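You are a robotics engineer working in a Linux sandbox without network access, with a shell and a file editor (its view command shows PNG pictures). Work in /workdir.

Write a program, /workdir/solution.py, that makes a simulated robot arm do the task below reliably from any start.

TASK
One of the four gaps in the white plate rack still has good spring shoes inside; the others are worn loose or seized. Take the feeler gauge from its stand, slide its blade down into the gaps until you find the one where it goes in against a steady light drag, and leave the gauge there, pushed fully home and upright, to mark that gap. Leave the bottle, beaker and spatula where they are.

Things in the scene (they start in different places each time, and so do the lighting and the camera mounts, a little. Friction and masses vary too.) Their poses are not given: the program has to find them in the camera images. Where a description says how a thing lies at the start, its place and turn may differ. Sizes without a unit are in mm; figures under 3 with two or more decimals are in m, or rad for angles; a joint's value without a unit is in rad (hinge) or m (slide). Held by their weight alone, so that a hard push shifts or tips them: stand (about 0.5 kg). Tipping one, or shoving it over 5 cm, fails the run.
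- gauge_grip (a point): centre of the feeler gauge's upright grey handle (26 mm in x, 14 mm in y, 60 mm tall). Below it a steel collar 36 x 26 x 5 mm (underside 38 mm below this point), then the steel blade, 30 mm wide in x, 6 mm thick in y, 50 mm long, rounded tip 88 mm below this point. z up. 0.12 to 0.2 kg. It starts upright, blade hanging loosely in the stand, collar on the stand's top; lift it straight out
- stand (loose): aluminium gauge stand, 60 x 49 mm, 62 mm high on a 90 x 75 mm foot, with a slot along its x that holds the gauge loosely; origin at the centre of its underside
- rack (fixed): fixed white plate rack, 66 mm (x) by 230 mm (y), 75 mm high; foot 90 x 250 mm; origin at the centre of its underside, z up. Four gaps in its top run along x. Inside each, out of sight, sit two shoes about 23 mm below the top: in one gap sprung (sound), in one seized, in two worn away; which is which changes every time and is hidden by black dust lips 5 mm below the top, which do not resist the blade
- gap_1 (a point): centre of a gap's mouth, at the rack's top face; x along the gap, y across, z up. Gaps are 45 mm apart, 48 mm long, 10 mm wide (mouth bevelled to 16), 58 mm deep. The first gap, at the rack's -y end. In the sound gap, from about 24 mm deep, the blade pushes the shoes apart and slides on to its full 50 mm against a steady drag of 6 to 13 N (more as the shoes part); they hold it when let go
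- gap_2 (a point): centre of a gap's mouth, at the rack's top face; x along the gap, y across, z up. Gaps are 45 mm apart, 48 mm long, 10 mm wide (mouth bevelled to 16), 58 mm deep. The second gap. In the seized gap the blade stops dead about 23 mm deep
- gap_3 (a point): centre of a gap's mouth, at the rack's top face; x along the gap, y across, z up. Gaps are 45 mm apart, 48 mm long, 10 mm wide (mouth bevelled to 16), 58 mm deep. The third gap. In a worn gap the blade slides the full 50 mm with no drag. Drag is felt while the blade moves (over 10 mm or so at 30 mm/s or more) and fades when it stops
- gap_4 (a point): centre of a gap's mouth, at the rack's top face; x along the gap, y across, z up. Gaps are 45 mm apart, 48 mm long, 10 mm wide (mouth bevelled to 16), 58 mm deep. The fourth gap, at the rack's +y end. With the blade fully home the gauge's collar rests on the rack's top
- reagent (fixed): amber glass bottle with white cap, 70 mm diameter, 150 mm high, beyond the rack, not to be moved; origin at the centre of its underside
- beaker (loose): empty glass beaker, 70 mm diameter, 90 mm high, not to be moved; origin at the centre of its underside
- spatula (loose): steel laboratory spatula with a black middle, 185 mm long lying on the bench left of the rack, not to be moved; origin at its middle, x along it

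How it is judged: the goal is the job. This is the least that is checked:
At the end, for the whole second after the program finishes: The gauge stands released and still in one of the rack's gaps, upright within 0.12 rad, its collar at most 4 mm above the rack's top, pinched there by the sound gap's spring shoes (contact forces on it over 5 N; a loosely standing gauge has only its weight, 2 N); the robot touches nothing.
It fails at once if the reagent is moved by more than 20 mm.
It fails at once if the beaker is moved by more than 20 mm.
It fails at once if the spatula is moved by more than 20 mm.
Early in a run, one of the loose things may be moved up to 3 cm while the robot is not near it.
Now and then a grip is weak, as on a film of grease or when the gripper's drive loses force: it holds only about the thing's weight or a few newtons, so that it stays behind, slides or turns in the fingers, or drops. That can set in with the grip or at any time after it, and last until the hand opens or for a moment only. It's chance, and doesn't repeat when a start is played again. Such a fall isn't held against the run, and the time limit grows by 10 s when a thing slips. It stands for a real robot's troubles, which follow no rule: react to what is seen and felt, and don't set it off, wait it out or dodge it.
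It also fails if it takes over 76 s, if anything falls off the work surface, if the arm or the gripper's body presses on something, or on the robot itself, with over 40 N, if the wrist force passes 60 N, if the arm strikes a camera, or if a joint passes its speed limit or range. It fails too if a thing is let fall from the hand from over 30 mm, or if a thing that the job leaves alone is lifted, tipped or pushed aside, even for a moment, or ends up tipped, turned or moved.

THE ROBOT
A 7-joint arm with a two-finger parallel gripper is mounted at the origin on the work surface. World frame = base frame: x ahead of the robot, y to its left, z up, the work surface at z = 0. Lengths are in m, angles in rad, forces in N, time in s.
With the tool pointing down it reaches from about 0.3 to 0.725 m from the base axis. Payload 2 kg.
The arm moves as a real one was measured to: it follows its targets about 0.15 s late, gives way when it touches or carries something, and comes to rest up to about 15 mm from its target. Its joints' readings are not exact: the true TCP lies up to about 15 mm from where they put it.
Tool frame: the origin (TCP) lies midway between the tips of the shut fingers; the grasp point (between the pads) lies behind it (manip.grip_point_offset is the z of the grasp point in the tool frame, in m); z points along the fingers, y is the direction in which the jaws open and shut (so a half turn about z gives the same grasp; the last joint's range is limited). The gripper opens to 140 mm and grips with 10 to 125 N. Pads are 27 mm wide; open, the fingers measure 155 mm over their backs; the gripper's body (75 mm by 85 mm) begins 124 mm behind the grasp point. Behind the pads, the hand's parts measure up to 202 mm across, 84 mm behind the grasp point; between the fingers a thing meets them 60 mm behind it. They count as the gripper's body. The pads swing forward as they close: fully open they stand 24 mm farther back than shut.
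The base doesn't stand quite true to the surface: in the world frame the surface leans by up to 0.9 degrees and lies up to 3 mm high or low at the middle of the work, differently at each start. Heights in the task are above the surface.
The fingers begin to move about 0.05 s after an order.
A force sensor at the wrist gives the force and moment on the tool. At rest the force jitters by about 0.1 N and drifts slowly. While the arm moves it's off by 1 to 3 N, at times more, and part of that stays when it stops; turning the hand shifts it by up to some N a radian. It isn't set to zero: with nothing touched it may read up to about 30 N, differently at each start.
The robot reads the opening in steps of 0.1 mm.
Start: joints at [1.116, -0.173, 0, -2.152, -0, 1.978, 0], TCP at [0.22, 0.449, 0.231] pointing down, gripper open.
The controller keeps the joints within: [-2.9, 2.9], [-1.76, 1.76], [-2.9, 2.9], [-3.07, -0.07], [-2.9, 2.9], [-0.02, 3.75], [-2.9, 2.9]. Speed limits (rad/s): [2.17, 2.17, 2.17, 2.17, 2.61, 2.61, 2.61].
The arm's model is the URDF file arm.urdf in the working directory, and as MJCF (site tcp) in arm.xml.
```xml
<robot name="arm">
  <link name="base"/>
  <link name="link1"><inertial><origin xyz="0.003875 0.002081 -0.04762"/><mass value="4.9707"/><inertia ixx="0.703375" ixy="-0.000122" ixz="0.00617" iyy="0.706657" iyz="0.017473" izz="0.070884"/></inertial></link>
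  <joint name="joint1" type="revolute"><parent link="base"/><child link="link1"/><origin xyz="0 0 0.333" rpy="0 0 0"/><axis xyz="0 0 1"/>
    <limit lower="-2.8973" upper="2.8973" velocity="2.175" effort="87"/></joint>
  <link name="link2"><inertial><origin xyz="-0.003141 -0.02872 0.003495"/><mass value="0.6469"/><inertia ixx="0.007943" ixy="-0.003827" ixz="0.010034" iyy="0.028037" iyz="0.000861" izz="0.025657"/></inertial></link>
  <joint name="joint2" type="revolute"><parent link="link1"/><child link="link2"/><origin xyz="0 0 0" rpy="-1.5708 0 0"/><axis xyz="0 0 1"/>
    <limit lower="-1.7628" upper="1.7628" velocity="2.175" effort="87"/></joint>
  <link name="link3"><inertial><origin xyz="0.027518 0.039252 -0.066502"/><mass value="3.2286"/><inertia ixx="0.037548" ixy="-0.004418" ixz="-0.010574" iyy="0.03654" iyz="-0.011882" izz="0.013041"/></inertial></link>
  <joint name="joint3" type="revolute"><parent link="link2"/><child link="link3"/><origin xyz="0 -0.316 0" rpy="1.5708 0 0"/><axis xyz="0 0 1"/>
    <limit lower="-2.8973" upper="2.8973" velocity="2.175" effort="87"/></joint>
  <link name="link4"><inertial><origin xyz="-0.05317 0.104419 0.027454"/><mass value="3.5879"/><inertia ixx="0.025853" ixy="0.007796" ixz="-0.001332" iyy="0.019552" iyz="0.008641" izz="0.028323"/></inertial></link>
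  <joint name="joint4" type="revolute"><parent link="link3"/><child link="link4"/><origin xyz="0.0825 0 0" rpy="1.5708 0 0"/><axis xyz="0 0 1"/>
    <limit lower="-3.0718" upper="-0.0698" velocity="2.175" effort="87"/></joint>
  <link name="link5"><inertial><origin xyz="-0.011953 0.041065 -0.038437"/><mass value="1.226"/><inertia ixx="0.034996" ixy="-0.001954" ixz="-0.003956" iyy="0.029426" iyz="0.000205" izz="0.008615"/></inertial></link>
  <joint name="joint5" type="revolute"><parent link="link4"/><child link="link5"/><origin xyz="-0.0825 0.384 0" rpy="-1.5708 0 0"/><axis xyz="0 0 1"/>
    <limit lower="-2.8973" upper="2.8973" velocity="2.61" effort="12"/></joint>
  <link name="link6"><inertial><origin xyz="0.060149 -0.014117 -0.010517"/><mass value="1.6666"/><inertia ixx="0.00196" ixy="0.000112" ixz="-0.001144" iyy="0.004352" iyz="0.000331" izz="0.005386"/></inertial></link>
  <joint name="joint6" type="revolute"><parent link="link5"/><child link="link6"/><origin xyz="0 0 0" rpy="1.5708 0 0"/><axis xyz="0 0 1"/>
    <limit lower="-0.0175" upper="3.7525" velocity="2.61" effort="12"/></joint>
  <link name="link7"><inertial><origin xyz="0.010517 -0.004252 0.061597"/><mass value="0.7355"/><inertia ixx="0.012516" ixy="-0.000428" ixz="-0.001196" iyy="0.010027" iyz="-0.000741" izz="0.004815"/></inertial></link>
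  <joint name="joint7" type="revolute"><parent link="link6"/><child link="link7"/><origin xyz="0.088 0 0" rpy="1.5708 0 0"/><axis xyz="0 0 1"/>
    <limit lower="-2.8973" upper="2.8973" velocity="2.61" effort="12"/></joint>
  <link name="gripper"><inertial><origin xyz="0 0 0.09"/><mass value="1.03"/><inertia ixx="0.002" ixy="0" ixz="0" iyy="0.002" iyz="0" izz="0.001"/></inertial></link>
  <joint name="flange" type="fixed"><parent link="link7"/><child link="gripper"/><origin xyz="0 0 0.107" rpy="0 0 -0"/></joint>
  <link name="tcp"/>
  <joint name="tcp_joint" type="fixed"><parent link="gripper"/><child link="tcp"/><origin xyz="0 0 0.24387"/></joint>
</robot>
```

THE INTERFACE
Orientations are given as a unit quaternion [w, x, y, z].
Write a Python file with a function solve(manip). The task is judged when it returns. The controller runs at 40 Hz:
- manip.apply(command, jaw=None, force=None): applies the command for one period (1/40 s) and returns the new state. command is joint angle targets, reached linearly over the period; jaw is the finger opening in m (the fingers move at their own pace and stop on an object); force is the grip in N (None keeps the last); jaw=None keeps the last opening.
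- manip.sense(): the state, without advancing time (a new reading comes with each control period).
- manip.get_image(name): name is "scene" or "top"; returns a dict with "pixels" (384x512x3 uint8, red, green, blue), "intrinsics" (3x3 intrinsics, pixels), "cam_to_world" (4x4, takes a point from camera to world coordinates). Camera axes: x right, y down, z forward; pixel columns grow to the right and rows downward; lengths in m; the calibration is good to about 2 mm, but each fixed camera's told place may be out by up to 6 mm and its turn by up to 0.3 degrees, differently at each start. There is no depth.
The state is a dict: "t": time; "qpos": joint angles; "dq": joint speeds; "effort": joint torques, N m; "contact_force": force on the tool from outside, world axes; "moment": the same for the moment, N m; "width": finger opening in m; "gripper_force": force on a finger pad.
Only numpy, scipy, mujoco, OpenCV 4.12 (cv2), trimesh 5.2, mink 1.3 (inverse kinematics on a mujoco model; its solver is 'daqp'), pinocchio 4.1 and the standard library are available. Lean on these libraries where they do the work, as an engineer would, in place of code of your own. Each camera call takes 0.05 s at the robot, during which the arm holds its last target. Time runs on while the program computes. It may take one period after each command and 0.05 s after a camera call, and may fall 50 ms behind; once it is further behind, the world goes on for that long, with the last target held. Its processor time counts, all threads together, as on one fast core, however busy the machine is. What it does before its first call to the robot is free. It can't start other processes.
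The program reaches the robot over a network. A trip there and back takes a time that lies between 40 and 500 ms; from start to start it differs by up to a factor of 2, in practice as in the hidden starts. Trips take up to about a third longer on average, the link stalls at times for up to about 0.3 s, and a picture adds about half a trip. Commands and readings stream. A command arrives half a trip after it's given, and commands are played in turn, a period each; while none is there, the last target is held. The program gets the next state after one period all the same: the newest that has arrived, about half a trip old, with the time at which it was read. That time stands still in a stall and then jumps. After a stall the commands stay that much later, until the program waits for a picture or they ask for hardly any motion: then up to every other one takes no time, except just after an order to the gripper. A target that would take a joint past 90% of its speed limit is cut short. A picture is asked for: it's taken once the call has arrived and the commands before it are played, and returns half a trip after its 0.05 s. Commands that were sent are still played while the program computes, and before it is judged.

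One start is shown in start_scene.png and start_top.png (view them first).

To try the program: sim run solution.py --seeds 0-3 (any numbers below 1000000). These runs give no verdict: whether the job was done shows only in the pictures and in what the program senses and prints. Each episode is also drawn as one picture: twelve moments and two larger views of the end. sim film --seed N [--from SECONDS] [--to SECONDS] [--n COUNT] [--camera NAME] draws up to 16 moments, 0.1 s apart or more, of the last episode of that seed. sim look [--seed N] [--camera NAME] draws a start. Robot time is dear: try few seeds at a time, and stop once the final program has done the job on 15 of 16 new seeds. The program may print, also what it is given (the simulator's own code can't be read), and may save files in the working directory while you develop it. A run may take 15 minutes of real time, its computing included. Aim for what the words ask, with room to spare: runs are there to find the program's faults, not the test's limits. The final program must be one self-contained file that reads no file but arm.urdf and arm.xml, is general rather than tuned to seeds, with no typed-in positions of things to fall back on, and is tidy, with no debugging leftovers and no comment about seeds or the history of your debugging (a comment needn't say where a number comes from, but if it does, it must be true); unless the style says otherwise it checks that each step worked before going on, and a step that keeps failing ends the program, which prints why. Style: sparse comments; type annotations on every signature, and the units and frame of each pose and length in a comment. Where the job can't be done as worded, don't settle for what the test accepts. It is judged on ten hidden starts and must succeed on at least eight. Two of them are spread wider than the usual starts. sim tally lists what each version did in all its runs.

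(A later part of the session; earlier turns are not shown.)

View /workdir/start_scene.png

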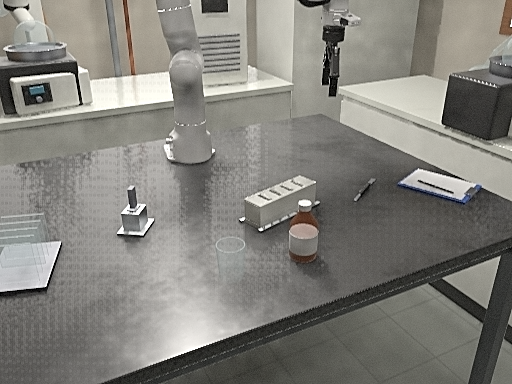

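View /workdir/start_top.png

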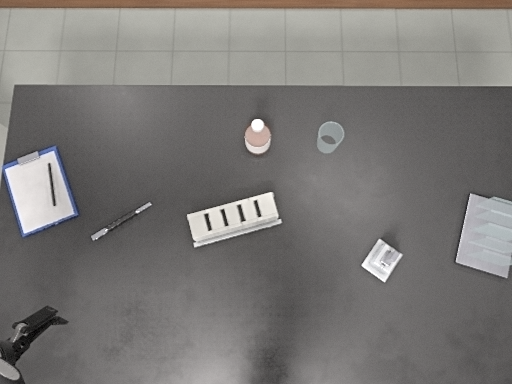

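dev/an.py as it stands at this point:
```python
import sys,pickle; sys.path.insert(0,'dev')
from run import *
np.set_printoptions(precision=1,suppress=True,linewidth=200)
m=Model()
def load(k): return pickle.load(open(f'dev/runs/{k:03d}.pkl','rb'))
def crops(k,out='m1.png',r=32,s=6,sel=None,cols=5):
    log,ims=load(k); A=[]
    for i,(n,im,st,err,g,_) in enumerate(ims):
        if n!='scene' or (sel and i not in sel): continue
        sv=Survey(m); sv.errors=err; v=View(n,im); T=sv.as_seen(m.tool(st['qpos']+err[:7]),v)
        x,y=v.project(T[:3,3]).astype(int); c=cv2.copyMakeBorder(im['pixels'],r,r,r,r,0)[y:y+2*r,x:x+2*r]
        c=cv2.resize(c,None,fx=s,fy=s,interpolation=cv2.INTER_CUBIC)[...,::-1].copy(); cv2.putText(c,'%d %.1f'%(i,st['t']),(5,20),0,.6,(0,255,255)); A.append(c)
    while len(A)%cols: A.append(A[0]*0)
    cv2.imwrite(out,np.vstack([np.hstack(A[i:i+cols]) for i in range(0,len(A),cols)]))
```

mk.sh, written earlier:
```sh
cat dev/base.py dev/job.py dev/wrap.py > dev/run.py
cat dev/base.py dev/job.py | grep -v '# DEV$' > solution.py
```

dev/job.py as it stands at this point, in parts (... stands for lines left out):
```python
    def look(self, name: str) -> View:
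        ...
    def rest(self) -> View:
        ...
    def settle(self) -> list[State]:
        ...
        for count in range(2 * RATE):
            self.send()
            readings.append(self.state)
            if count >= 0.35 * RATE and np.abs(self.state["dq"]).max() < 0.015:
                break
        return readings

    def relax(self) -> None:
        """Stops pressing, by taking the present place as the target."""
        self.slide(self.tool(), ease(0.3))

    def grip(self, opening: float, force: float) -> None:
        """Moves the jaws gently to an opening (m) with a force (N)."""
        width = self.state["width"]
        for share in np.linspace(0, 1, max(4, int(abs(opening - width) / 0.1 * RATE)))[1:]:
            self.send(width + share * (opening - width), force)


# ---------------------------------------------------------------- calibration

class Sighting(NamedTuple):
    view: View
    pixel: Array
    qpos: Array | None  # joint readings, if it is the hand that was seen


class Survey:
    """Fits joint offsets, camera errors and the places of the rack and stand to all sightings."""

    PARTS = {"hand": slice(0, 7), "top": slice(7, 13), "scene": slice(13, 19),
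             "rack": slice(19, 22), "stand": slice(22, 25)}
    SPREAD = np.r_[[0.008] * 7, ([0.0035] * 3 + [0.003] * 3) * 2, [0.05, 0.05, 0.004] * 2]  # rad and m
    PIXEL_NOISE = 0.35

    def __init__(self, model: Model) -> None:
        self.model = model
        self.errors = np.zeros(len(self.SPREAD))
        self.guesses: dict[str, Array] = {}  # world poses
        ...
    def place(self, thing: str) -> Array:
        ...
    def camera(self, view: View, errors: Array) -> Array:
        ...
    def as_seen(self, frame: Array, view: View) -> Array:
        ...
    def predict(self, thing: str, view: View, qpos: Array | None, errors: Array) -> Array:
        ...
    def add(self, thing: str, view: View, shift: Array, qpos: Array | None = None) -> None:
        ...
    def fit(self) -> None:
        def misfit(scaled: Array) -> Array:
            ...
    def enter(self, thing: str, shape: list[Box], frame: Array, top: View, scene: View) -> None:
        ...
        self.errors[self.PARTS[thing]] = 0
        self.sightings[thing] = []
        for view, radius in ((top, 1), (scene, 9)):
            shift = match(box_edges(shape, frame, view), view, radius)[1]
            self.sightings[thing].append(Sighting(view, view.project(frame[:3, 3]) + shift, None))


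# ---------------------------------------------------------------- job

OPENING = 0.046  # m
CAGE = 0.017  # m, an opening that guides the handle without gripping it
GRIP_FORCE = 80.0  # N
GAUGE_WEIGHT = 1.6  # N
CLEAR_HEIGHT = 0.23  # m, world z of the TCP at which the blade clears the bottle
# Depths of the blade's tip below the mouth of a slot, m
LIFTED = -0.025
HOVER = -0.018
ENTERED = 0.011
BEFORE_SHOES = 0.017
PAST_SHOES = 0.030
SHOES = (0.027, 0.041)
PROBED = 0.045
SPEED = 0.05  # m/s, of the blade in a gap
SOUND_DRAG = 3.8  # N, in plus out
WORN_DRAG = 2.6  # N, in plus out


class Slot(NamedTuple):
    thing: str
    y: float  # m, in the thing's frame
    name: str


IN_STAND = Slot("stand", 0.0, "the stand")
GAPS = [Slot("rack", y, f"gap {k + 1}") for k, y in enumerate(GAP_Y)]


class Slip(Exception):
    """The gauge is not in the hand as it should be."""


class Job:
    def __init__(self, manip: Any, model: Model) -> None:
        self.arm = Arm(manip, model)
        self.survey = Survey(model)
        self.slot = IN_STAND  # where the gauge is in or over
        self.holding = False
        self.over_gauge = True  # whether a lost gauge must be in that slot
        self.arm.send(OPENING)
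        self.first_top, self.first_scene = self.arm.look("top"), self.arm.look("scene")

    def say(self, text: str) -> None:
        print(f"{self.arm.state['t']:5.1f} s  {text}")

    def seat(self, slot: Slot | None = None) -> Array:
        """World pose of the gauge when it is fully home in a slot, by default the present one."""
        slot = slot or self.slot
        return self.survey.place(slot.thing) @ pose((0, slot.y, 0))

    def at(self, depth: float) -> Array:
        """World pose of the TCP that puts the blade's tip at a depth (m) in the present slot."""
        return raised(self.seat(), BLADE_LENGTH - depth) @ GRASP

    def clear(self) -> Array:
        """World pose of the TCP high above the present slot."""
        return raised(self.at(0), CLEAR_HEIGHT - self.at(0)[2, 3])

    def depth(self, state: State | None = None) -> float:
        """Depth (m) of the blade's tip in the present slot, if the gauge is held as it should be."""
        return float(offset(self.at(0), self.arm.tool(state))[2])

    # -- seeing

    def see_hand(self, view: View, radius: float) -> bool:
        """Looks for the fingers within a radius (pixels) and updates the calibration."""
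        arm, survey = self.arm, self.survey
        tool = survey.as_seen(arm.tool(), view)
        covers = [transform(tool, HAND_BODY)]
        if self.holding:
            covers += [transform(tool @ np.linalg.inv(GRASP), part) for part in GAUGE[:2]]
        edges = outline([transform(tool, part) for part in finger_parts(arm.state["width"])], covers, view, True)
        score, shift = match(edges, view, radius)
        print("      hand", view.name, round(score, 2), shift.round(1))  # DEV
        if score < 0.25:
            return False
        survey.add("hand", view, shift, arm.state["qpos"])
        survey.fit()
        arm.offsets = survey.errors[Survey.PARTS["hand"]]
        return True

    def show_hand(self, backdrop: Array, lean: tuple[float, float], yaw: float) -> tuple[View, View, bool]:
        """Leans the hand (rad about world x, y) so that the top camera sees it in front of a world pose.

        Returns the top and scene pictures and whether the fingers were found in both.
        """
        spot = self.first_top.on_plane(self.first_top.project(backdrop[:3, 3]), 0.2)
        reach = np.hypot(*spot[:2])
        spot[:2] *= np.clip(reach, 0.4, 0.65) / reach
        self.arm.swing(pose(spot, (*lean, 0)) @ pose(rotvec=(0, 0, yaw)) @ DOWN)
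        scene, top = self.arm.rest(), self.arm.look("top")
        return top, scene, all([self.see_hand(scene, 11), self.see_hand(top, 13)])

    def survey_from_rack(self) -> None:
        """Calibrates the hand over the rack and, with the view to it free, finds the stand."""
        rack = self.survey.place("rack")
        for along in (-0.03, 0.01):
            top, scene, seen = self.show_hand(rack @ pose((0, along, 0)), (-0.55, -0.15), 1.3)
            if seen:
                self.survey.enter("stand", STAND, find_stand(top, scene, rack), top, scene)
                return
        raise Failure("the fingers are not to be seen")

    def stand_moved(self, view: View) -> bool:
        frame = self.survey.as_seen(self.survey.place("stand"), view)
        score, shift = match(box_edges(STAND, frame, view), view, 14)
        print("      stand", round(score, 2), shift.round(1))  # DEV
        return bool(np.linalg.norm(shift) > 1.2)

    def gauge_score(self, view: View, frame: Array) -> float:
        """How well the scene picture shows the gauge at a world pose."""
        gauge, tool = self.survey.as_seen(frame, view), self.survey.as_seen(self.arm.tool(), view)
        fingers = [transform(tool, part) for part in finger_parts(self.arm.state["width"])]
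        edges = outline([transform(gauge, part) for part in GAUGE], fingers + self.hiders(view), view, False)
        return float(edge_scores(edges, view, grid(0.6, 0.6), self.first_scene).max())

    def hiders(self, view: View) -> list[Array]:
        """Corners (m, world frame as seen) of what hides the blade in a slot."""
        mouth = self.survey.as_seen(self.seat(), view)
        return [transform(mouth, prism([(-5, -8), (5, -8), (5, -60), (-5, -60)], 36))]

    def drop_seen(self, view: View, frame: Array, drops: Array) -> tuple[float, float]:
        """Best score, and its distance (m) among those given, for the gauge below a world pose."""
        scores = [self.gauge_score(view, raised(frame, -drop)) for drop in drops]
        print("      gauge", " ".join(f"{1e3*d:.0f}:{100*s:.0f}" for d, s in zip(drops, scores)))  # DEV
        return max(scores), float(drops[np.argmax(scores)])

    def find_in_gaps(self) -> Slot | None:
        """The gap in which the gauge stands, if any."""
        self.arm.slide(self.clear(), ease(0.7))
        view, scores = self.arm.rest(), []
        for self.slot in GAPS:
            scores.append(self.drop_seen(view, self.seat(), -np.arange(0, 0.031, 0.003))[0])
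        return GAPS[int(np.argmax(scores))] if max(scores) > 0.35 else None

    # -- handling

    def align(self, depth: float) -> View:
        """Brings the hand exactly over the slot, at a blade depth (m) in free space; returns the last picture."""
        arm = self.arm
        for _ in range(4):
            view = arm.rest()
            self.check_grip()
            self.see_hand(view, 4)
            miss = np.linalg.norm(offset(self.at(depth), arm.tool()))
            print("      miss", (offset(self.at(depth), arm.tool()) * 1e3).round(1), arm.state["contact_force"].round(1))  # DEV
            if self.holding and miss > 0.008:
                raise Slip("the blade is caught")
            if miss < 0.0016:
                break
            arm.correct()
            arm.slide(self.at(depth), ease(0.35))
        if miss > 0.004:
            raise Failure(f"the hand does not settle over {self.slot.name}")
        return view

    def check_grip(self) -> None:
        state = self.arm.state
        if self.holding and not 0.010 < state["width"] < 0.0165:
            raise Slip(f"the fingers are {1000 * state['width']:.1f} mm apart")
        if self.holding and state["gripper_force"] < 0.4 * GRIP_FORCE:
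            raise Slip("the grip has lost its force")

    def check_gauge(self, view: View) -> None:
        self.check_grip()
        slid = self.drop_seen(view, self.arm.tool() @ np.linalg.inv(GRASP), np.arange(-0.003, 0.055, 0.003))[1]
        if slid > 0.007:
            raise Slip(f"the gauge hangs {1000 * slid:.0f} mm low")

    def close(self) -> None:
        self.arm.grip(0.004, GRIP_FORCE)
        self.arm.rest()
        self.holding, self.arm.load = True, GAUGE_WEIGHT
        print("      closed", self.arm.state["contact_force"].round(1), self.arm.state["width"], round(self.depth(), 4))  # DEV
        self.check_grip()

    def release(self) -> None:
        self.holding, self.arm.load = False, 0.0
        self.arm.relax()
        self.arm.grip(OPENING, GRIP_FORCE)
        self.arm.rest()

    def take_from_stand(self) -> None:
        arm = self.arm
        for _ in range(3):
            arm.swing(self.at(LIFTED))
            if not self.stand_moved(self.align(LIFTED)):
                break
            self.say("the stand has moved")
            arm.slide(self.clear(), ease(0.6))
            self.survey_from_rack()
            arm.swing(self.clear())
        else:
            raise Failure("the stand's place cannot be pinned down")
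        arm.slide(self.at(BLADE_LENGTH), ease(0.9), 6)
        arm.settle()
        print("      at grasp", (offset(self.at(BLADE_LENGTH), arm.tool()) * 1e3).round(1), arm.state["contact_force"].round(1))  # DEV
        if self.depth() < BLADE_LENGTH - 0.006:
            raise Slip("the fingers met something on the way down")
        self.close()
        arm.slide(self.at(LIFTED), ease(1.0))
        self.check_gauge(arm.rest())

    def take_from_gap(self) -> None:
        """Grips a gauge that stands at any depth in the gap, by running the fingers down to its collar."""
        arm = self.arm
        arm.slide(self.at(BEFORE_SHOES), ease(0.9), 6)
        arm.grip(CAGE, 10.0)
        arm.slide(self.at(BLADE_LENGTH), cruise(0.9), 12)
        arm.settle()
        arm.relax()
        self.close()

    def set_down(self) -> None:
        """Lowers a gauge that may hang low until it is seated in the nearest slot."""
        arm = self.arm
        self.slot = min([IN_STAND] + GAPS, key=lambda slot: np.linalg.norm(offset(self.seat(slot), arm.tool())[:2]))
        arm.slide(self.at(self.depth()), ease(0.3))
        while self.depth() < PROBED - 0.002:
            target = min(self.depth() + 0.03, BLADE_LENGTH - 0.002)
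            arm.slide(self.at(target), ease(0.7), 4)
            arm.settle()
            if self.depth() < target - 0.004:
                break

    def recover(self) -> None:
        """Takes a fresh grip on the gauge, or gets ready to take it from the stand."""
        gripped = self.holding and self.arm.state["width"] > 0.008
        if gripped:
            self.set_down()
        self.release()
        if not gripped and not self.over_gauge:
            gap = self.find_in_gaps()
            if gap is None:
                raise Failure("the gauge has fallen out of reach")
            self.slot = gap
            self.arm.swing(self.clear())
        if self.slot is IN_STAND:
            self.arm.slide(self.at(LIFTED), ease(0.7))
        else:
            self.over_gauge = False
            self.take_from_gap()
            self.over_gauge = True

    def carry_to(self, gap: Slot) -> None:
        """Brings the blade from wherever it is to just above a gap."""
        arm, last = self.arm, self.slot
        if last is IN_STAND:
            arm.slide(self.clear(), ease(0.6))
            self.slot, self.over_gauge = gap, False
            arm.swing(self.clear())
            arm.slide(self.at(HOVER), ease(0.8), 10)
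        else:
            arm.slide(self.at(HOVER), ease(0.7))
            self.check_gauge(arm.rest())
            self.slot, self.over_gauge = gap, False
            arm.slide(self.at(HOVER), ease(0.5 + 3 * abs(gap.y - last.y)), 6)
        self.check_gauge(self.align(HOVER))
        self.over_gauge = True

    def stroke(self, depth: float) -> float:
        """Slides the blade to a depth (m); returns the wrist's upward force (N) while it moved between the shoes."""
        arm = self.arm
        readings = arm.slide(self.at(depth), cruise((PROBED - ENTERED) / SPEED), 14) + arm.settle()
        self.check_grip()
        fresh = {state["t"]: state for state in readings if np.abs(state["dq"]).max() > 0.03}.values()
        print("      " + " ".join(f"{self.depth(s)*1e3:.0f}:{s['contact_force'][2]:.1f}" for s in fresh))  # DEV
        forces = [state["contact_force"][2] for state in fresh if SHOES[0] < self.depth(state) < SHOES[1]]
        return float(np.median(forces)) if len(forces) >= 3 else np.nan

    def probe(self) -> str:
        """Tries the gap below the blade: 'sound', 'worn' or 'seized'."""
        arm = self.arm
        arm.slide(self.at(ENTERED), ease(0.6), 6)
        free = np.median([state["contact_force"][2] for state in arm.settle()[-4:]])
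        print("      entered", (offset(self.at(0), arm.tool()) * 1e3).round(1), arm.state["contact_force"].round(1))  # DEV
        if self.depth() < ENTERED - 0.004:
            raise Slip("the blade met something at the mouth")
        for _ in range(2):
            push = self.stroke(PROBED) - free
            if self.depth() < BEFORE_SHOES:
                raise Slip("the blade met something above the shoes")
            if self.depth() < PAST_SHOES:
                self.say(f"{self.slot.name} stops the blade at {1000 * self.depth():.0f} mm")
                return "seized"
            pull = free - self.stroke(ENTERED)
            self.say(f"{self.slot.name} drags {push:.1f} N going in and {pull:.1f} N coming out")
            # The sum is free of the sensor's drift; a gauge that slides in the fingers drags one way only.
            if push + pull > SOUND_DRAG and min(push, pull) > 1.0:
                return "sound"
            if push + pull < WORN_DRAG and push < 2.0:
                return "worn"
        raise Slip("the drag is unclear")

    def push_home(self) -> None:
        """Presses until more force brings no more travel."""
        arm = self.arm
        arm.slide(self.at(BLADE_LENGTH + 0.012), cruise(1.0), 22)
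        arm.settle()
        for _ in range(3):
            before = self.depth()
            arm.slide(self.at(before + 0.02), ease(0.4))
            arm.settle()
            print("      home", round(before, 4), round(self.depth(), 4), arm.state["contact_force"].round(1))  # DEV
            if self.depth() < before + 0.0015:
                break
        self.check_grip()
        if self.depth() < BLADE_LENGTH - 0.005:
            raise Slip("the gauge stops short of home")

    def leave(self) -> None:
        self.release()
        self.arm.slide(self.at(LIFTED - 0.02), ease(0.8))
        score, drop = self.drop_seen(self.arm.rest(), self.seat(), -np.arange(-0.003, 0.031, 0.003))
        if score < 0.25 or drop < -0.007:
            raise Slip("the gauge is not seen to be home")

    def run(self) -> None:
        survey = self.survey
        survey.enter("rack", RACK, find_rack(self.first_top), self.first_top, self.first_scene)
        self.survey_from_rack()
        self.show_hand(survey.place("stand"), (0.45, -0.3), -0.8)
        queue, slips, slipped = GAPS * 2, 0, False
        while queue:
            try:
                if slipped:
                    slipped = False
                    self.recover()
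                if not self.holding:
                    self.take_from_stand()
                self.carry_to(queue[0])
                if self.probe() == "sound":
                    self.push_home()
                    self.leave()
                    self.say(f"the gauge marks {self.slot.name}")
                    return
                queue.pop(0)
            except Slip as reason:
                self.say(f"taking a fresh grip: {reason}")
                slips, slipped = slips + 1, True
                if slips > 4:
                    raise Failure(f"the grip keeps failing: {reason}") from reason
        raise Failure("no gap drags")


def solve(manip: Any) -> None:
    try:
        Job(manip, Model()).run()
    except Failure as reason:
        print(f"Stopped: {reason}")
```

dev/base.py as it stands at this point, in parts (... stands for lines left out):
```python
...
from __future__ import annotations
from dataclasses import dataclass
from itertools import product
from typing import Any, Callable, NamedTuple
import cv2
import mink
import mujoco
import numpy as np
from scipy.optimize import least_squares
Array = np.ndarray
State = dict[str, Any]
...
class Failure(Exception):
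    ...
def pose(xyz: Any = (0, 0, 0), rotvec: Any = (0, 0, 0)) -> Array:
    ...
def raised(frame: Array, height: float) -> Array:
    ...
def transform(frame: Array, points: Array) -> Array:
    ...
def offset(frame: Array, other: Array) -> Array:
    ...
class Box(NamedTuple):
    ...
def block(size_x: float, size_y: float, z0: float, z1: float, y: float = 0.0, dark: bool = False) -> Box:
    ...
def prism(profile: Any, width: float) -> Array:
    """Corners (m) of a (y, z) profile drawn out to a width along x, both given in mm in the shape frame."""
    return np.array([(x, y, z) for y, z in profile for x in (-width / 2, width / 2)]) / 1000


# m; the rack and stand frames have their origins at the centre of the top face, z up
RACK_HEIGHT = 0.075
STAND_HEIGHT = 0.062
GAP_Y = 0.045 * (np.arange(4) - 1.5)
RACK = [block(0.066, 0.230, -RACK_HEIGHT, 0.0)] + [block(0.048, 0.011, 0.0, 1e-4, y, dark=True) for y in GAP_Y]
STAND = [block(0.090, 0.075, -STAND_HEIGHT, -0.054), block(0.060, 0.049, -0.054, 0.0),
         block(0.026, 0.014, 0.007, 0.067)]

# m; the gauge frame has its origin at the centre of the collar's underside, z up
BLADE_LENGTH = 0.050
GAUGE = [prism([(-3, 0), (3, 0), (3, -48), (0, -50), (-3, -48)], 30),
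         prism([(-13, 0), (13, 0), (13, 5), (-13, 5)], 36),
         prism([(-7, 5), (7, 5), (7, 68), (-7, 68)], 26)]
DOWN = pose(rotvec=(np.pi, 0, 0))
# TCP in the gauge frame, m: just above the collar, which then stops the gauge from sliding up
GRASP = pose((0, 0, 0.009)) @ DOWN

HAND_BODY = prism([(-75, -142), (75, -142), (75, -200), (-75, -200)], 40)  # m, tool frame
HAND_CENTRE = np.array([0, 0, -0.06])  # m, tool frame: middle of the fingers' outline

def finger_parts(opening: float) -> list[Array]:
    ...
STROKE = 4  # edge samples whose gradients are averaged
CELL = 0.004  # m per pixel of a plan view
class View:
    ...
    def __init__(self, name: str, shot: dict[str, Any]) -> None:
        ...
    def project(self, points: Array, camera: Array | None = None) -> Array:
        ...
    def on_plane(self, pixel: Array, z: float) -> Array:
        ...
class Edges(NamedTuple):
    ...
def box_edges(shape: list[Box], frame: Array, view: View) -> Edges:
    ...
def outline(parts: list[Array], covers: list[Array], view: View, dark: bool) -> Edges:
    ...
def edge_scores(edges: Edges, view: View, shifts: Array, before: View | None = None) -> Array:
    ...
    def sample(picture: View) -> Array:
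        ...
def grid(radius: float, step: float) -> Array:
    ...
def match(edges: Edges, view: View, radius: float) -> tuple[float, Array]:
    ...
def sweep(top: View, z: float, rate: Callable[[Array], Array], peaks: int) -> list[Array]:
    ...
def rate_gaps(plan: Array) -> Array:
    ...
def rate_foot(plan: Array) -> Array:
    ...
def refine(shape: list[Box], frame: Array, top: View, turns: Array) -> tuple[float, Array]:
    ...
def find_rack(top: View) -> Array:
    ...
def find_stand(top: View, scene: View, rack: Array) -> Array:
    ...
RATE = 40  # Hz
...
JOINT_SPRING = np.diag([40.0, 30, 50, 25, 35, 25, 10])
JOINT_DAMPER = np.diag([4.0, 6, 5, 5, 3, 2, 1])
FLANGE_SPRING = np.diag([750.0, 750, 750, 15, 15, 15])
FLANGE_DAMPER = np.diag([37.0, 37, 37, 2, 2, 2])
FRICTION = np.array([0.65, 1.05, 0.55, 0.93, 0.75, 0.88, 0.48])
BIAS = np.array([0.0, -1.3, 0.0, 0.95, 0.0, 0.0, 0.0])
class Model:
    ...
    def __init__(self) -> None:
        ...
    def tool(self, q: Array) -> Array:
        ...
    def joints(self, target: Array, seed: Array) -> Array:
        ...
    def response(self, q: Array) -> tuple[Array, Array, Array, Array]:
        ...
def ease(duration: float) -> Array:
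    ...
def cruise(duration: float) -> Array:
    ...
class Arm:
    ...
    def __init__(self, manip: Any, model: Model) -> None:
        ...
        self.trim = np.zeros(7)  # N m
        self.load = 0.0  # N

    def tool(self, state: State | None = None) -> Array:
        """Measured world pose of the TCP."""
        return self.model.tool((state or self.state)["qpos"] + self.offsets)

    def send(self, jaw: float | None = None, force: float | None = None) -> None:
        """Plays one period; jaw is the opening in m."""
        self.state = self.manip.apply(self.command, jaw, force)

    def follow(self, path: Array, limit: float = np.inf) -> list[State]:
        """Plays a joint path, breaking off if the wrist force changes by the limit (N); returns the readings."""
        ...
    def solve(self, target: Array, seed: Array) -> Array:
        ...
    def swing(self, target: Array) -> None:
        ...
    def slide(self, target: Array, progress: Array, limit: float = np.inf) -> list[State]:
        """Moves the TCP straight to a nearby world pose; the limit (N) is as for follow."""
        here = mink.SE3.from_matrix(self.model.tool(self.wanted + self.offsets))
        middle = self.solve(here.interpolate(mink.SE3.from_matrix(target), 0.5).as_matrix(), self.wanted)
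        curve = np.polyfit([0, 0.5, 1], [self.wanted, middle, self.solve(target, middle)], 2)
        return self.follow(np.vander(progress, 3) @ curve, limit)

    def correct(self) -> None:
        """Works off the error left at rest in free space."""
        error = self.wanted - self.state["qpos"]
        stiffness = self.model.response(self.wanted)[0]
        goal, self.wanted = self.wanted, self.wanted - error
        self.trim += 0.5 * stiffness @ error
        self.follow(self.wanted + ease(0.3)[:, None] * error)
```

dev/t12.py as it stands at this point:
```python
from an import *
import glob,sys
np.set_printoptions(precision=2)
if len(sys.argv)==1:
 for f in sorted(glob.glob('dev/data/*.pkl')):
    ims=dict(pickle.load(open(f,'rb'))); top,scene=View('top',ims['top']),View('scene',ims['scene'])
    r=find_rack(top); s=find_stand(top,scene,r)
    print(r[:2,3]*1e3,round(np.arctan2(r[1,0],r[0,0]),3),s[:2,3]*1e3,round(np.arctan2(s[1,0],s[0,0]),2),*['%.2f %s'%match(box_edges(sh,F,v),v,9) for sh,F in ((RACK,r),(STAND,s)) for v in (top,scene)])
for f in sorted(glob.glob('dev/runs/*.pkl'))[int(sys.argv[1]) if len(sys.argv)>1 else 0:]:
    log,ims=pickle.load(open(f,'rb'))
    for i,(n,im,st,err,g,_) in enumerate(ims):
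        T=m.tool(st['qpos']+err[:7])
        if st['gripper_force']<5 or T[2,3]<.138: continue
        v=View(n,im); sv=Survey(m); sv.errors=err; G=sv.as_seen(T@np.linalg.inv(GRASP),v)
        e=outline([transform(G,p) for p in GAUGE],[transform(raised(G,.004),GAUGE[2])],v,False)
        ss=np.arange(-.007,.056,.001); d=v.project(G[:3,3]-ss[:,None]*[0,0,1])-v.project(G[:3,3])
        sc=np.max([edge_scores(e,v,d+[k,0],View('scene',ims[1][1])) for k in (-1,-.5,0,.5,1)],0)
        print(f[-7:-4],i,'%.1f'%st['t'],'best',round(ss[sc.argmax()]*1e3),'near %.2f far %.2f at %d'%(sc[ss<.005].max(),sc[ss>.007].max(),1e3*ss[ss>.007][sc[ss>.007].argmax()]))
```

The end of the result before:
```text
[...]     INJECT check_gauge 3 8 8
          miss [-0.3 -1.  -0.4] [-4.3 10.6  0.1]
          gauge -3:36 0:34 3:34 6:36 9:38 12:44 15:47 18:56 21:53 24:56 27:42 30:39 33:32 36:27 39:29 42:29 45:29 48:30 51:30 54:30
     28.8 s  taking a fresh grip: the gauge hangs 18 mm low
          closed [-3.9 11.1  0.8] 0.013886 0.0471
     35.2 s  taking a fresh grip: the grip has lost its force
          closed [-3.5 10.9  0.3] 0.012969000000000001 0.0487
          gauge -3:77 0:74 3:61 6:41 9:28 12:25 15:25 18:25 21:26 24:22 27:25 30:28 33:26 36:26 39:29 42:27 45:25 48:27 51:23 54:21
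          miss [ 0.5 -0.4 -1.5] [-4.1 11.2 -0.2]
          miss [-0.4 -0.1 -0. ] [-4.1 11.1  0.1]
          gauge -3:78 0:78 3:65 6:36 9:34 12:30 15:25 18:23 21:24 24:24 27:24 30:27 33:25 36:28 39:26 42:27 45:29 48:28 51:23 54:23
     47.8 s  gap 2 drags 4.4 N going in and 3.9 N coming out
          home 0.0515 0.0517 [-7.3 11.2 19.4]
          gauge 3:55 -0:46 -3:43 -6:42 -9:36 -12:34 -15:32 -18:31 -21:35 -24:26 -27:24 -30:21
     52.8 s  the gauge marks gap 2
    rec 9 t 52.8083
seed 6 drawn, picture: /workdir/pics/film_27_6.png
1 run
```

```bash
cd /workdir; cat > dev/t13.py <<'E'
from an import *
import sys
log,ims=load(int(sys.argv[1])); last=None
for c,s,j in log:
    if float(sys.argv[2])<s['t']<float(sys.argv[3]) and (j,round(s['width'],4),round(s['gripper_force']))!=last:
        last=(j,round(s['width'],4),round(s['gripper_force'])); print('%.2f'%s['t'],j and round(j,4),'%.4f %.1f'%(s['width'],s['gripper_force']),s['contact_force'])
E
python dev/t13.py 9 33 40; echo; python dev/t13.py 9 8.5 10.5; grep -c . dev/job.py; sim tally
```

```text
33.01 None 0.0203 0.0 [-4.4 11.1  1.4]
33.03 None 0.0182 0.0 [-4.3 11.1  1.4]
33.06 None 0.0172 0.0 [-4.4 11.1  1.2]
33.08 None 0.0170 0.0 [-4.5 11.2  1.4]
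33.46 None 0.0170 2.5 [-5.7 10.   5.5]
33.67 None 0.0170 1.3 [-5.4 11.1  4.5]
34.58 0.0138 0.0170 1.1 [-4.  11.1  3.7]
34.58 0.0105 0.0170 1.1 [-4.  11.1  3.7]
34.60 0.0073 0.0170 0.8 [-3.7 10.8  2.7]
34.62 0.004 0.0170 0.2 [-3.9 10.9  2. ]
34.65 None 0.0170 0.4 [-3.9 11.1  2.1]
35.22 None 0.0139 9.5 [-3.9 11.1  0.9]
35.24 None 0.0139 8.1 [-4.  11.3  0.9]
35.29 None 0.0139 7.5 [-4.1 11.   0.8]
35.97 0.0168 0.0139 7.3 [-4.4 11.   1.9]
35.99 0.0197 0.0139 7.4 [-4.5 11.1  2. ]
36.01 0.0226 0.0139 7.4 [-4.4 11.2  2.1]
36.03 0.0256 0.0139 7.4 [-4.6 11.3  2. ]
36.06 0.0285 0.0139 7.4 [-4.7 11.3  2.1]
36.08 0.0314 0.0139 7.4 [-4.6 11.3  2.1]
36.12 0.0343 0.0139 7.5 [-4.5 11.1  2.1]
36.14 0.0372 0.0139 7.5 [-4.5 11.2  2.1]
36.17 0.0402 0.0139 7.5 [-4.6 11.2  2.1]
36.19 0.0431 0.0139 7.5 [-4.4 11.2  2.1]
36.21 0.046 0.0156 0.0 [-4.3 11.1  1.5]
36.23 None 0.0183 0.0 [-4.3 11.2  1.6]
36.26 None 0.0214 0.0 [-4.6 11.   1.2]
36.27 None 0.0223 0.0 [-4.5 11.3  1.3]
36.28 None 0.0224 0.0 [-4.6 10.9  0.9]
36.92 None 0.0460 0.0 [-4.3 11.2  1.2]
37.88 0.0431 0.0460 0.0 [-4.2 10.8  1.5]
37.90 0.0402 0.0460 0.0 [-4.1 10.9  1.4]
37.92 0.0373 0.0460 0.0 [-4.4 11.3  1.1]
37.95 0.0344 0.0460 0.0 [-4.8 11.2  1.9]
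38.00 0.0315 0.0460 0.0 [-4.  11.1  1.7]
38.02 0.0286 0.0460 0.0 [-4.2 11.1  1.7]
38.05 0.0257 0.0460 0.0 [-4.1 10.9  1.7]
38.07 0.0228 0.0460 0.0 [-4.2 11.1  1.9]
38.07 0.0199 0.0460 0.0 [-4.2 11.1  1.9]
38.09 0.017 0.0460 0.0 [-4.1 11.1  1.5]
38.12 None 0.0460 0.0 [-4.3 11.3  1.3]
38.18 None 0.0426 0.0 [-4.1 11.   1. ]
38.21 None 0.0397 0.0 [-4.1 11.1  0.8]
38.23 None 0.0368 0.0 [-4.2 10.9  1. ]
38.27 None 0.0329 0.0 [-4.  11.1  0.9]
38.29 None 0.0300 0.0 [-4.1 11.1  1.1]
38.32 None 0.0270 0.0 [-3.9 11.1  1.2]
38.33 None 0.0253 0.0 [-4.2 11.1  1.1]
38.35 None 0.0236 0.0 [-4.2 11.   1.2]
38.38 None 0.0207 0.0 [-4.  11.2  1.1]
38.40 None 0.0178 0.0 [-4.1 11.   1.3]
38.42 None 0.0172 0.0 [-4.  11.1  1.1]
38.49 None 0.0170 0.0 [-4.2 11.2  1.4]
39.40 None 0.0170 1.2 [-4.9 11.3  2.6]
39.46 None 0.0170 0.4 [-4.9 11.3  2. ]
39.55 None 0.0170 0.6 [-5.  10.9  2.4]

8.51 None 0.0460 0.0 [-4.5 11.5  1.1]
8.99 0.0432 0.0460 0.0 [-4.4 10.9  1.6]
9.02 0.0404 0.0460 0.0 [-4.2 11.2  1.6]
9.05 0.0376 0.0460 0.0 [-4.4 10.9  1.5]
9.07 0.0348 0.0460 0.0 [-4.1 10.9  1.4]
9.10 0.032 0.0460 0.0 [-4.2 10.8  1.4]
9.11 0.0292 0.0460 0.0 [-4.4 11.   1.2]
9.13 0.0264 0.0460 0.0 [-4.3 10.7  1.1]
9.16 0.0236 0.0460 0.0 [-4.3 10.8  1.2]
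9.18 0.0208 0.0460 0.0 [-4.3 10.7  1.2]
9.23 0.018 0.0460 0.0 [-4.4 10.7  1.2]
9.26 0.0152 0.0438 0.0 [-4.5 10.8  1.1]
9.28 0.0124 0.0411 0.0 [-4.6 10.7  1.1]
9.31 0.0096 0.0405 0.0 [-4.5 10.6  1.3]
9.33 0.0068 0.0386 0.0 [-4.3 10.7  1.2]
9.36 0.004 0.0360 0.0 [-4.3 10.4  1.1]
9.38 None 0.0343 0.0 [-4.1 10.6  1.3]
9.39 None 0.0328 0.0 [-4.3 10.5  1.1]
9.42 None 0.0299 0.0 [-4.3 10.5  1. ]
9.44 None 0.0271 0.0 [-4.1 10.6  1.2]
9.49 None 0.0215 0.0 [-4.3 10.6  1.1]
9.91 0.015 0.0128 77.8 [-4.5 11.2  2.9]
10.17 0.015 0.0143 0.0 [-4.1 11.1  1.3]
10.19 0.015 0.0149 0.0 [-4.3 10.9  1. ]
10.30 0.015 0.0151 0.0 [-4.3 10.7  0.6]
392
version 1, dev/snap.py: 2 runs, on seeds 0-1; peak wrist force 0 N, highest fall 0 mm, largest shift of a thing to be left alone 0 mm
version 2, dev/probe1.py: 1 runs, on seeds 0; peak wrist force 3 N, highest fall 0 mm, largest shift of a thing to be left alone 0 mm
version 3, dev/snap.py: 12 runs, on seeds 2-13; peak wrist force 0 N, highest fall 0 mm, largest shift of a thing to be left alone 0 mm
version 4, dev/p2.py: 1 runs, on seeds 1; peak wrist force 2 N, highest fall 0 mm, largest shift of a thing to be left alone 0 mm
version 5, dev/run.py: 1 runs, on seeds 2; peak wrist force 20 N, highest fall 0 mm, largest shift of a thing to be left alone 0 mm
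version 6, dev/run.py: 4 runs, on seeds 3-6; peak wrist force 22 N, highest fall 0 mm, largest shift of a thing to be left alone 0 mm
version 7, dev/short.py: 1 runs, on seeds 3; peak wrist force 3 N, highest fall 0 mm, largest shift of a thing to be left alone 0 mm
version 8, dev/run.py: 3 runs, on seeds 3,7-8; peak wrist force 22 N, highest fall 0 mm, largest shift of a thing to be left alone 1 mm
version 9, dev/i1.py: 1 runs, on seeds 5; peak wrist force 20 N, highest fall 16 mm, largest shift of a thing to be left alone 1 mm
version 10, dev/i2.py: 1 runs, on seeds 6; peak wrist force 19 N, highest fall 8 mm, largest shift of a thing to be left alone 0 mm
The program as it stands hasn't run.
```

```bash
cd /workdir; python - <<'E'
j=open('dev/job.py').read()
j=j[:j.index("# ---------------------------------------------------------------- job")]
j=j.replace("[0.008] * 7","[0.01] * 7")
j=j.replace('''    def relax(self)''','''    def held_up(self) -> bool:
        """Whether something keeps the resting hand above its target."""
        return bool(self.tool()[2, 3] - self.aim()[2, 3] > 0.003)

    def relax(self)''')
j+='''# ---------------------------------------------------------------- job

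OPENING = 0.056  # m
CAGE = 0.017  # m, an opening that guides the handle without gripping it
GRIP_FORCE = 80.0  # N
GAUGE_WEIGHT = 1.6  # N
LOOK_HEIGHT = 0.2  # m, world z of the TCP when it is shown to the cameras
CLEAR_HEIGHT = 0.23  # m, world z of the TCP at which the blade clears the bottle

# Depths of the blade's tip below the mouth of a slot, m
LIFTED = -0.025
HOVER = -0.018
ENTERED = 0.011
ABOVE_SHOES = 0.017
IN_SHOES = (0.027, 0.041)
PROBED = 0.045

STROKE_TIME = 0.68  # s, from ENTERED to PROBED
SOUND_DRAG = 3.8  # N, least drag going in plus coming out
WORN_DRAG = 2.6  # N, most drag going in plus coming out
NUDGES = [(0.0, 0.006), (0.0, -0.006), (0.008, 0.0), (-0.008, 0.0)]  # m, rack x and y, tried if the blade misses
MAX_SLIPS = 4
LAST_RETRY = 54.0  # s, after which a gauge that was pushed home is left as it is


class Slot(NamedTuple):
    thing: str
    y: float  # m, in the thing's frame
    name: str


IN_STAND = Slot("stand", 0.0, "the stand")
GAPS = [Slot("rack", y, f"gap {k + 1}") for k, y in enumerate(GAP_Y)]


class Slip(Exception):
    """The gauge is not in the hand as it should be."""


class Job:
    def __init__(self, manip: Any, model: Model) -> None:
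        self.arm = Arm(manip, model)
        self.survey = Survey(model)
        self.slot = IN_STAND  # the one the hand works at
        self.over_gauge = True  # whether a gauge that left the hand must be in that slot
        self.holding = False
        self.nudge = (0.0, 0.0)  # m, the slot's x and y
        self.arm.send(OPENING)
        self.first_top, self.first_scene = self.arm.look("top"), self.arm.look("scene")

    def say(self, text: str) -> None:
        print(f"{self.arm.state['t']:5.1f} s  {text}")

    def seat(self, slot: Slot) -> Array:
        """World pose of the gauge when it is fully home in a slot."""
        return self.survey.place(slot.thing) @ pose((0, slot.y, 0))

    def at(self, depth: float) -> Array:
        """World pose of the TCP that puts the blade's tip at a depth (m) in the present slot."""
        return self.seat(self.slot) @ pose((*self.nudge, BLADE_LENGTH - depth)) @ GRASP

    def clear(self) -> Array:
        """World pose of the TCP high above the present slot."""
        return raised(self.at(0), CLEAR_HEIGHT - self.at(0)[2, 3])

    def depth(self, state: State | None = None) -> float:
        """Depth (m) of the blade's tip in the present slot, if the gauge is held as it should be."""
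        return float(offset(self.at(0), self.arm.tool(state))[2])

    # -- seeing

    def see_hand(self, view: View, radius: float) -> bool:
        """Looks for the fingers within a radius (pixels) and updates the calibration."""
        arm, survey = self.arm, self.survey
        tool = survey.as_seen(arm.tool(), view)
        covers = [transform(tool, HAND_BODY)]
        if self.holding:
            covers += [transform(tool @ np.linalg.inv(GRASP), part) for part in GAUGE[:2]]
        edges = outline([transform(tool, part) for part in finger_parts(arm.state["width"])], covers, view, True)
        score, shift = match(edges, view, radius)
        print("      hand", view.name, round(score, 2), shift.round(1))  # DEV
        if score < 0.3:
            return False
        survey.add("hand", view, shift, arm.state["qpos"])
        survey.fit()
        arm.offsets = survey.errors[Survey.PARTS["hand"]]
        return True

    def show_hand(self, backdrop: Array, lean: tuple[float, float], yaw: float) -> tuple[View, View] | None:
        """Leans the hand (rad about world x and y) so that the top camera sees it in front of a world pose.

        Returns the top and scene pictures if the fingers were found in both.
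        """
        spot = self.first_top.on_plane(self.first_top.project(backdrop[:3, 3]), LOOK_HEIGHT)
        reach = np.hypot(*spot[:2])
        spot[:2] *= np.clip(reach, 0.4, 0.65) / reach
        self.arm.swing(pose(spot, (*lean, 0)) @ pose(rotvec=(0, 0, yaw)) @ DOWN)
        scene, top = self.arm.rest(), self.arm.look("top")
        return (top, scene) if all([self.see_hand(scene, 11), self.see_hand(top, 13)]) else None

    def survey_from_rack(self) -> None:
        """Calibrates the hand over the rack and, with the view to it free, finds the stand."""
        rack = self.survey.place("rack")
        for along in (-0.03, 0.01):
            views = self.show_hand(rack @ pose((0, along, 0)), (-0.55, -0.15), 1.3)
            if views:
                self.survey.enter("stand", STAND, find_stand(*views, rack), *views)
                return
        raise Failure("the fingers are not to be seen")

    def stand_shift(self, view: View) -> float:
        """How far (pixels) the stand is seen from its known place."""
        frame = self.survey.as_seen(self.survey.place("stand"), view)
        shift = match(box_edges(STAND, frame, view), view, 14)[1]
        print("      stand", shift.round(1))  # DEV
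        return float(np.linalg.norm(shift))

    def see_gauge(self, view: View, frame: Array, rises: Array, slot: Slot) -> tuple[float, float]:
        """Best score and its rise (m), among those given, for the gauge above a world pose at a slot."""
        tool, seat = self.survey.as_seen(self.arm.tool(), view), self.survey.as_seen(self.seat(slot), view)
        covers = [transform(tool, part) for part in finger_parts(self.arm.state["width"])]
        covers.append(transform(seat, SLOT_INSIDE))
        scores = []
        for rise in rises:
            gauge = self.survey.as_seen(raised(frame, rise), view)
            edges = outline([transform(gauge, part) for part in GAUGE], covers, view, False)
            scores.append(float(edge_scores(edges, view, grid(0.6, 0.6), self.first_scene).max()))
        print("      gauge", " ".join(f"{1e3*d:.0f}:{100*s:.0f}" for d, s in zip(rises, scores)))  # DEV
        return max(scores), float(rises[np.argmax(scores)])

    def see_standing(self, view: View, gap: Slot) -> tuple[float, float]:
        """Score for the gauge standing in a gap, and its collar's height (m) above the rack."""
        return self.see_gauge(view, self.seat(gap), np.arange(-0.003, 0.031, 0.003), gap)

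    def check_grip(self) -> None:
        state = self.arm.state
        if not 0.010 < state["width"] < 0.0165:
            raise Slip(f"the fingers are {1000 * state['width']:.1f} mm apart")
        if state["gripper_force"] < 0.4 * GRIP_FORCE:
            raise Slip("the grip has lost its force")

    def check_gauge(self, view: View) -> None:
        self.check_grip()
        held = self.arm.tool() @ np.linalg.inv(GRASP)
        rise = self.see_gauge(view, held, np.arange(0.003, -0.037, -0.003), self.slot)[1]
        if rise < -0.007:
            raise Slip(f"the gauge hangs {-1000 * rise:.0f} mm low")

    # -- handling

    def align(self, depth: float) -> View:
        """Brings the hand exactly over the slot, at a blade depth (m) in free space; returns the last picture."""
        arm = self.arm
        for tries_left in (3, 2, 1, 0):
            view = arm.rest()
            self.see_hand(view, 4)
            miss = np.linalg.norm(offset(self.at(depth), arm.tool()))
            print("      miss", (offset(self.at(depth), arm.tool()) * 1e3).round(1), arm.state["contact_force"].round(1))  # DEV
            if self.holding and miss > 0.008:
                raise Slip("the blade is caught")
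            if miss < (0.0018 if tries_left else 0.004):
                return view
            arm.correct()
            arm.slide(self.at(depth), ease(0.35))
        raise Failure(f"the hand does not settle over {self.slot.name}")

    def close(self) -> None:
        self.arm.grip(0.004, GRIP_FORCE)
        self.arm.rest()
        self.holding, self.arm.load = True, GAUGE_WEIGHT
        print("      closed", self.arm.state["contact_force"].round(1), self.arm.state["width"], round(self.depth(), 4))  # DEV
        self.check_grip()

    def release(self) -> None:
        self.holding, self.arm.load = False, 0.0
        self.arm.relax()
        self.arm.grip(OPENING, GRIP_FORCE)
        self.arm.rest()
        if self.arm.state["width"] < 2 * CAGE:
            raise Failure("the hand does not open")

    def take_from_stand(self) -> None:
        arm = self.arm
        arm.swing(self.at(LIFTED))
        if self.stand_shift(self.align(LIFTED)) > 1.2:
            self.say("the stand has moved")
            arm.slide(self.clear(), ease(0.6))
            self.survey_from_rack()
            arm.swing(self.clear())
            arm.slide(self.at(LIFTED), ease(0.7))
            if self.stand_shift(self.align(LIFTED)) > 2.5:
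                raise Failure("the stand is not where it was found")
        arm.slide(self.at(BLADE_LENGTH), ease(0.9), 6)
        arm.settle()
        print("      at grasp", (offset(self.at(BLADE_LENGTH), arm.tool()) * 1e3).round(1), arm.state["contact_force"].round(1))  # DEV
        if self.depth() < BLADE_LENGTH - 0.005:
            raise Slip("the fingers met something on the way down")
        self.close()
        arm.slide(self.at(LIFTED), ease(1.0))
        self.check_gauge(arm.rest())

    def take_from_gap(self) -> None:
        """Grips a gauge that stands at any depth in the gap, by running the fingers down to its collar."""
        arm = self.arm
        arm.slide(self.at(ABOVE_SHOES), ease(0.9), 6)
        arm.grip(CAGE, 10.0)
        arm.slide(self.at(BLADE_LENGTH), cruise(0.8), 12)
        arm.settle()
        arm.relax()
        self.over_gauge = arm.state["t"] < 0
        self.close()

    def set_down(self) -> None:
        """Lowers a gauge that may hang low until it is seated in the nearest slot."""
        arm = self.arm
        self.slot = min([IN_STAND] + GAPS, key=lambda slot: np.linalg.norm(offset(self.seat(slot), arm.tool())[:2]))
        self.over_gauge = True
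        arm.slide(self.at(self.depth()), ease(0.3))
        for _ in range(8):
            if self.depth() > PROBED - 0.002:
                return
            arm.slide(self.at(min(self.depth() + 0.034, BLADE_LENGTH - 0.002)), ease(0.7), 4)
            arm.settle()
            if arm.held_up():
                return
        raise Failure("the gauge cannot be set down")

    def find_fallen(self) -> None:
        """Moves above the gap into which the gauge has fallen."""
        self.arm.slide(self.clear(), ease(0.7))
        view = self.arm.rest()
        score, self.slot = max((self.see_standing(view, gap)[0], gap) for gap in GAPS)
        if score < 0.4:
            raise Failure("the gauge has fallen and does not stand in a gap")
        self.arm.swing(self.clear())

    def recover(self) -> None:
        """Takes a fresh grip on a gauge in a gap, or gets ready to take it from the stand."""
        if self.holding and self.arm.state["width"] > 0.008:
            self.set_down()
        self.release()
        if not self.over_gauge:
            self.find_fallen()
        if self.slot is IN_STAND:
            self.arm.slide(self.at(LIFTED), ease(0.7))
        else:
            self.over_gauge = False
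            self.take_from_gap()
            self.over_gauge = True

    def carry_to(self, gap: Slot) -> None:
        """Brings the blade from wherever it is to just above a gap."""
        arm, last = self.arm, self.slot
        if last is IN_STAND:
            arm.slide(self.clear(), ease(0.7))
            self.slot, self.over_gauge = gap, False
            arm.swing(self.clear())
            arm.slide(self.at(HOVER), ease(0.8), 10)
        else:
            arm.slide(self.at(HOVER), ease(0.7))
            if gap is not last:
                self.check_gauge(arm.rest())
                self.slot, self.over_gauge = gap, False
                arm.slide(self.at(HOVER), ease(0.5 + 3 * abs(gap.y - last.y)), 6)
        self.check_gauge(self.align(HOVER))
        self.over_gauge = True

    # -- probing

    def enter_gap(self) -> float:
        """Puts the blade's tip into the gap; returns the wrist's upward force (N) with the blade free."""
        arm = self.arm
        for nudge in NUDGES + [self.nudge]:
            arm.slide(self.at(ENTERED), ease(0.6), 6)
            readings = arm.settle()
            print("      entered", (offset(self.at(0), arm.tool()) * 1e3).round(1), arm.state["contact_force"].round(1))  # DEV
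            if self.depth() > ENTERED - 0.004:
                return float(np.median([state["contact_force"][2] for state in readings[-4:]]))
            if not -0.006 < self.depth() < 0.004:
                raise Slip("the blade met something too early")
            arm.slide(self.at(HOVER), ease(0.5))
            self.check_gauge(arm.rest())
            self.nudge = nudge
            arm.slide(self.at(HOVER), ease(0.4))
        raise Failure(f"the blade does not go into {self.slot.name}")

    def stroke(self, depth: float) -> float:
        """Slides the blade to a depth (m); returns the wrist's upward force (N) while it moved among the shoes."""
        arm = self.arm
        readings = arm.slide(self.at(depth), cruise(STROKE_TIME), 16) + arm.settle()
        self.check_grip()
        moving = {state["t"]: state for state in readings if np.abs(state["dq"]).max() > 0.03}.values()
        print("      " + " ".join(f"{self.depth(s)*1e3:.0f}:{s['contact_force'][2]:.1f}" for s in moving))  # DEV
        forces = [state["contact_force"][2] for state in moving if IN_SHOES[0] < self.depth(state) < IN_SHOES[1]]
        return float(np.median(forces)) if len(forces) >= 3 else np.nan

    def stopped_dead(self) -> bool:
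        """Whether pressing a little harder brings no more travel."""
        before = self.depth()
        self.arm.slide(raised(self.arm.aim(), -0.006), ease(0.3))
        self.arm.settle()
        print("      pressed", (offset(self.at(0), self.arm.tool()) * 1e3).round(1), round(before, 4), self.arm.state["contact_force"].round(1))  # DEV
        return self.depth() < before + 0.002

    def is_sound(self) -> bool:
        """Tries the gap below the blade."""
        free = self.enter_gap()
        for _ in range(2):
            push = self.stroke(PROBED) - free
            if self.depth() < ABOVE_SHOES:
                raise Slip("the blade met something above the shoes")
            if self.depth() < np.mean(IN_SHOES) and self.stopped_dead():
                self.say(f"{self.slot.name} stops the blade at {1000 * self.depth():.0f} mm")
                return False
            pull = free - self.stroke(ENTERED)
            self.say(f"{self.slot.name} drags {push:.1f} N going in and {pull:.1f} N coming out")
            # The sum is free of the sensor's drift; a gauge that slides in the fingers drags one way only.
            if push + pull > SOUND_DRAG and min(push, pull) > 1.0:
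                return True
            if push + pull < WORN_DRAG and push < 2.0:
                return False
        raise Slip("the drag is unclear")

    def leave_home(self) -> None:
        """Pushes the gauge fully home, lets go and draws back."""
        arm = self.arm
        arm.slide(self.at(BLADE_LENGTH + 0.012), cruise(1.0), 22)
        arm.settle()
        if not any(self.stopped_dead() for _ in range(3)) or self.depth() < BLADE_LENGTH - 0.005:
            raise Slip("the gauge does not come home")
        self.release()
        arm.slide(self.at(LIFTED - 0.02), ease(0.8))
        score, height = self.see_standing(arm.rest(), self.slot)
        if score < 0.25 or height > 0.007:
            raise (Slip if arm.state["t"] < LAST_RETRY else Failure)("the gauge is not seen to be home")

    def run(self) -> None:
        self.survey.enter("rack", RACK, find_rack(self.first_top), self.first_top, self.first_scene)
        self.survey_from_rack()
        if not any(self.show_hand(self.survey.place("stand"), lean, -0.8) for lean in ((0.45, -0.3), (0.6, -0.15))):
            raise Failure("the fingers are not to be seen")
        queue, slips, slipped = GAPS * 2, 0, False
        while queue:
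            try:
                if slipped:
                    self.recover()
                    slipped = False
                if not self.holding:
                    self.take_from_stand()
                self.carry_to(queue[0])
                if self.is_sound():
                    self.leave_home()
                    self.say(f"the gauge marks {self.slot.name}")
                    return
                queue.pop(0)
            except Slip as reason:
                slips, slipped = slips + 1, True
                if slips > MAX_SLIPS:
                    raise Failure(f"the grip keeps failing: {reason}") from reason
                self.say(f"taking a fresh grip: {reason}")
        raise Failure("no gap drags")


def solve(manip: Any) -> None:
    try:
        Job(manip, Model()).run()
    except Failure as reason:
        print(f"Stopped: {reason}")
'''
j=j.replace('        self.over_gauge = arm.state["t"] < 0\n','')
open('dev/job.py','w').write(j)
s=open('dev/base.py').read()
s=s.replace('''    def send(self''','''    def aim(self) -> Array:
        """World pose at which the TCP is meant to be."""
        return self.model.tool(self.wanted + self.offsets)

    def send(self''').replace("mink.SE3.from_matrix(self.model.tool(self.wanted + self.offsets))","mink.SE3.from_matrix(self.aim())")
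s=s.replace("DOWN = pose(","SLOT_INSIDE = prism([(-5, -8), (5, -8), (5, -60), (-5, -60)], 36)  # hidden from view when the gauge is home\nDOWN = pose(")
s=s.replace("        goal, self.wanted = self.wanted, self.wanted - error\n","        self.wanted = self.wanted - error\n")
open('dev/base.py','w').write(s)
E
sh dev/mk.sh
cat > dev/t14.py <<'E'
from an import *
import glob
rng=np.random.default_rng(0); q0=np.array([1.116,-.173,0,-2.152,0,1.978,0]); lo=[];bad=0;qm=[]
def look(F,lean,yaw):
    c=np.array([.33,0,1.2]); p=c+(F[:3,3]-c)*(1.0)/(1.2-F[2,3]); r=np.hypot(*p[:2]); p[:2]*=np.clip(r,.4,.65)/r
    return pose(p,(*lean,0))@pose(rotvec=(0,0,yaw))@DOWN
for k in range(300):
    rack=pose((rng.uniform(.38,.71),rng.uniform(-.12,.28),.075),(0,0,rng.uniform(-.8,.8))); stand=pose((rng.uniform(.38,.64),rng.uniform(-.45,-.13),.062),(0,0,rng.uniform(-1.4,1.4)))
    if np.hypot(*stand[:2,3])>.74 or np.hypot(*rack[:2,3])>.73: continue
    hi=lambda F:raised(F@GRASP,.23-(F@GRASP)[2,3]); g=rack@pose((0,-.0675,0))
    W=[look(rack@pose((0,-.03,0)),(-.55,-.15),1.3),look(stand,(.45,-.3),-.8),raised(stand@GRASP,.075),hi(stand),hi(g),raised(rack@pose((0,.0675,0))@GRASP,.1),look(stand,(.6,-.15),-.8)]; q=q0; row=[]
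    try:
        for T in W:
            q1=m.joints(T,q); row.append(min(transform(m.tool(q+(q1-q)*u),np.array([[a,b,0] for a in (-.013,.013) for b in (-.035,.035)]))[:,2].min() for u in np.linspace(0,1,15))); q=q1; qm.append(q)
        lo.append(row)
    except Failure as f: bad+=1; print(len(row),f)
np.set_printoptions(precision=3); print(np.min(lo,0),bad,len(lo),np.min(qm,0),np.max(qm,0))
for f in sorted(glob.glob('dev/runs/*'))[5:]:
    log,ims=pickle.load(open(f,'rb')); e=ims[-1][3]; print((e[:7]*1e3).round(0),(e[7:]*1e3).round(0))
E
python dev/t14.py
```

```text
[0.184 0.15  0.145 0.146 0.23  0.184 0.164] 0 288 [-1.072 -0.683 -0.    -2.739 -0.703  1.376 -2.1  ] [ 0.847  0.812  0.    -0.739  0.638  2.21   1.292]
[ 5.  5.  7. -4. 18.  3. -0.] [-3. -2. -0.  1. -0.  2. -0.  1.  1. -1. -0. -1.  3.  3.  5.  3.  2. -2.]
[ 9.  0.  5. -4. 12.  3.  0.] [-2. -1.  4.  1. -1.  2.  1. -3. -1.  2.  1.  1.  2.  4. -0.  0.  5. -0.]
[ 7. 10.  5.  1. 14.  5. -0.] [-3. -1.  3.  0. -1.  2. -1. -4. -1.  3. -0. -2.  2.  2.  1.  2.  4.  1.]
[ 4.  7. 10. -2.  8.  3. -0.] [-2. -2. -0.  1.  0.  2.  2. -0. -1. -0.  2. -1.  4.  1. -0.  4. -2. -6.]
[ 4.  9.  9. -2. 20.  5. -0.] [-2. -1.  2.  1. -2.  1.  2. -1. -1. -0.  2.  3.  3.  4.  0.  2.  5.  1.]
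```

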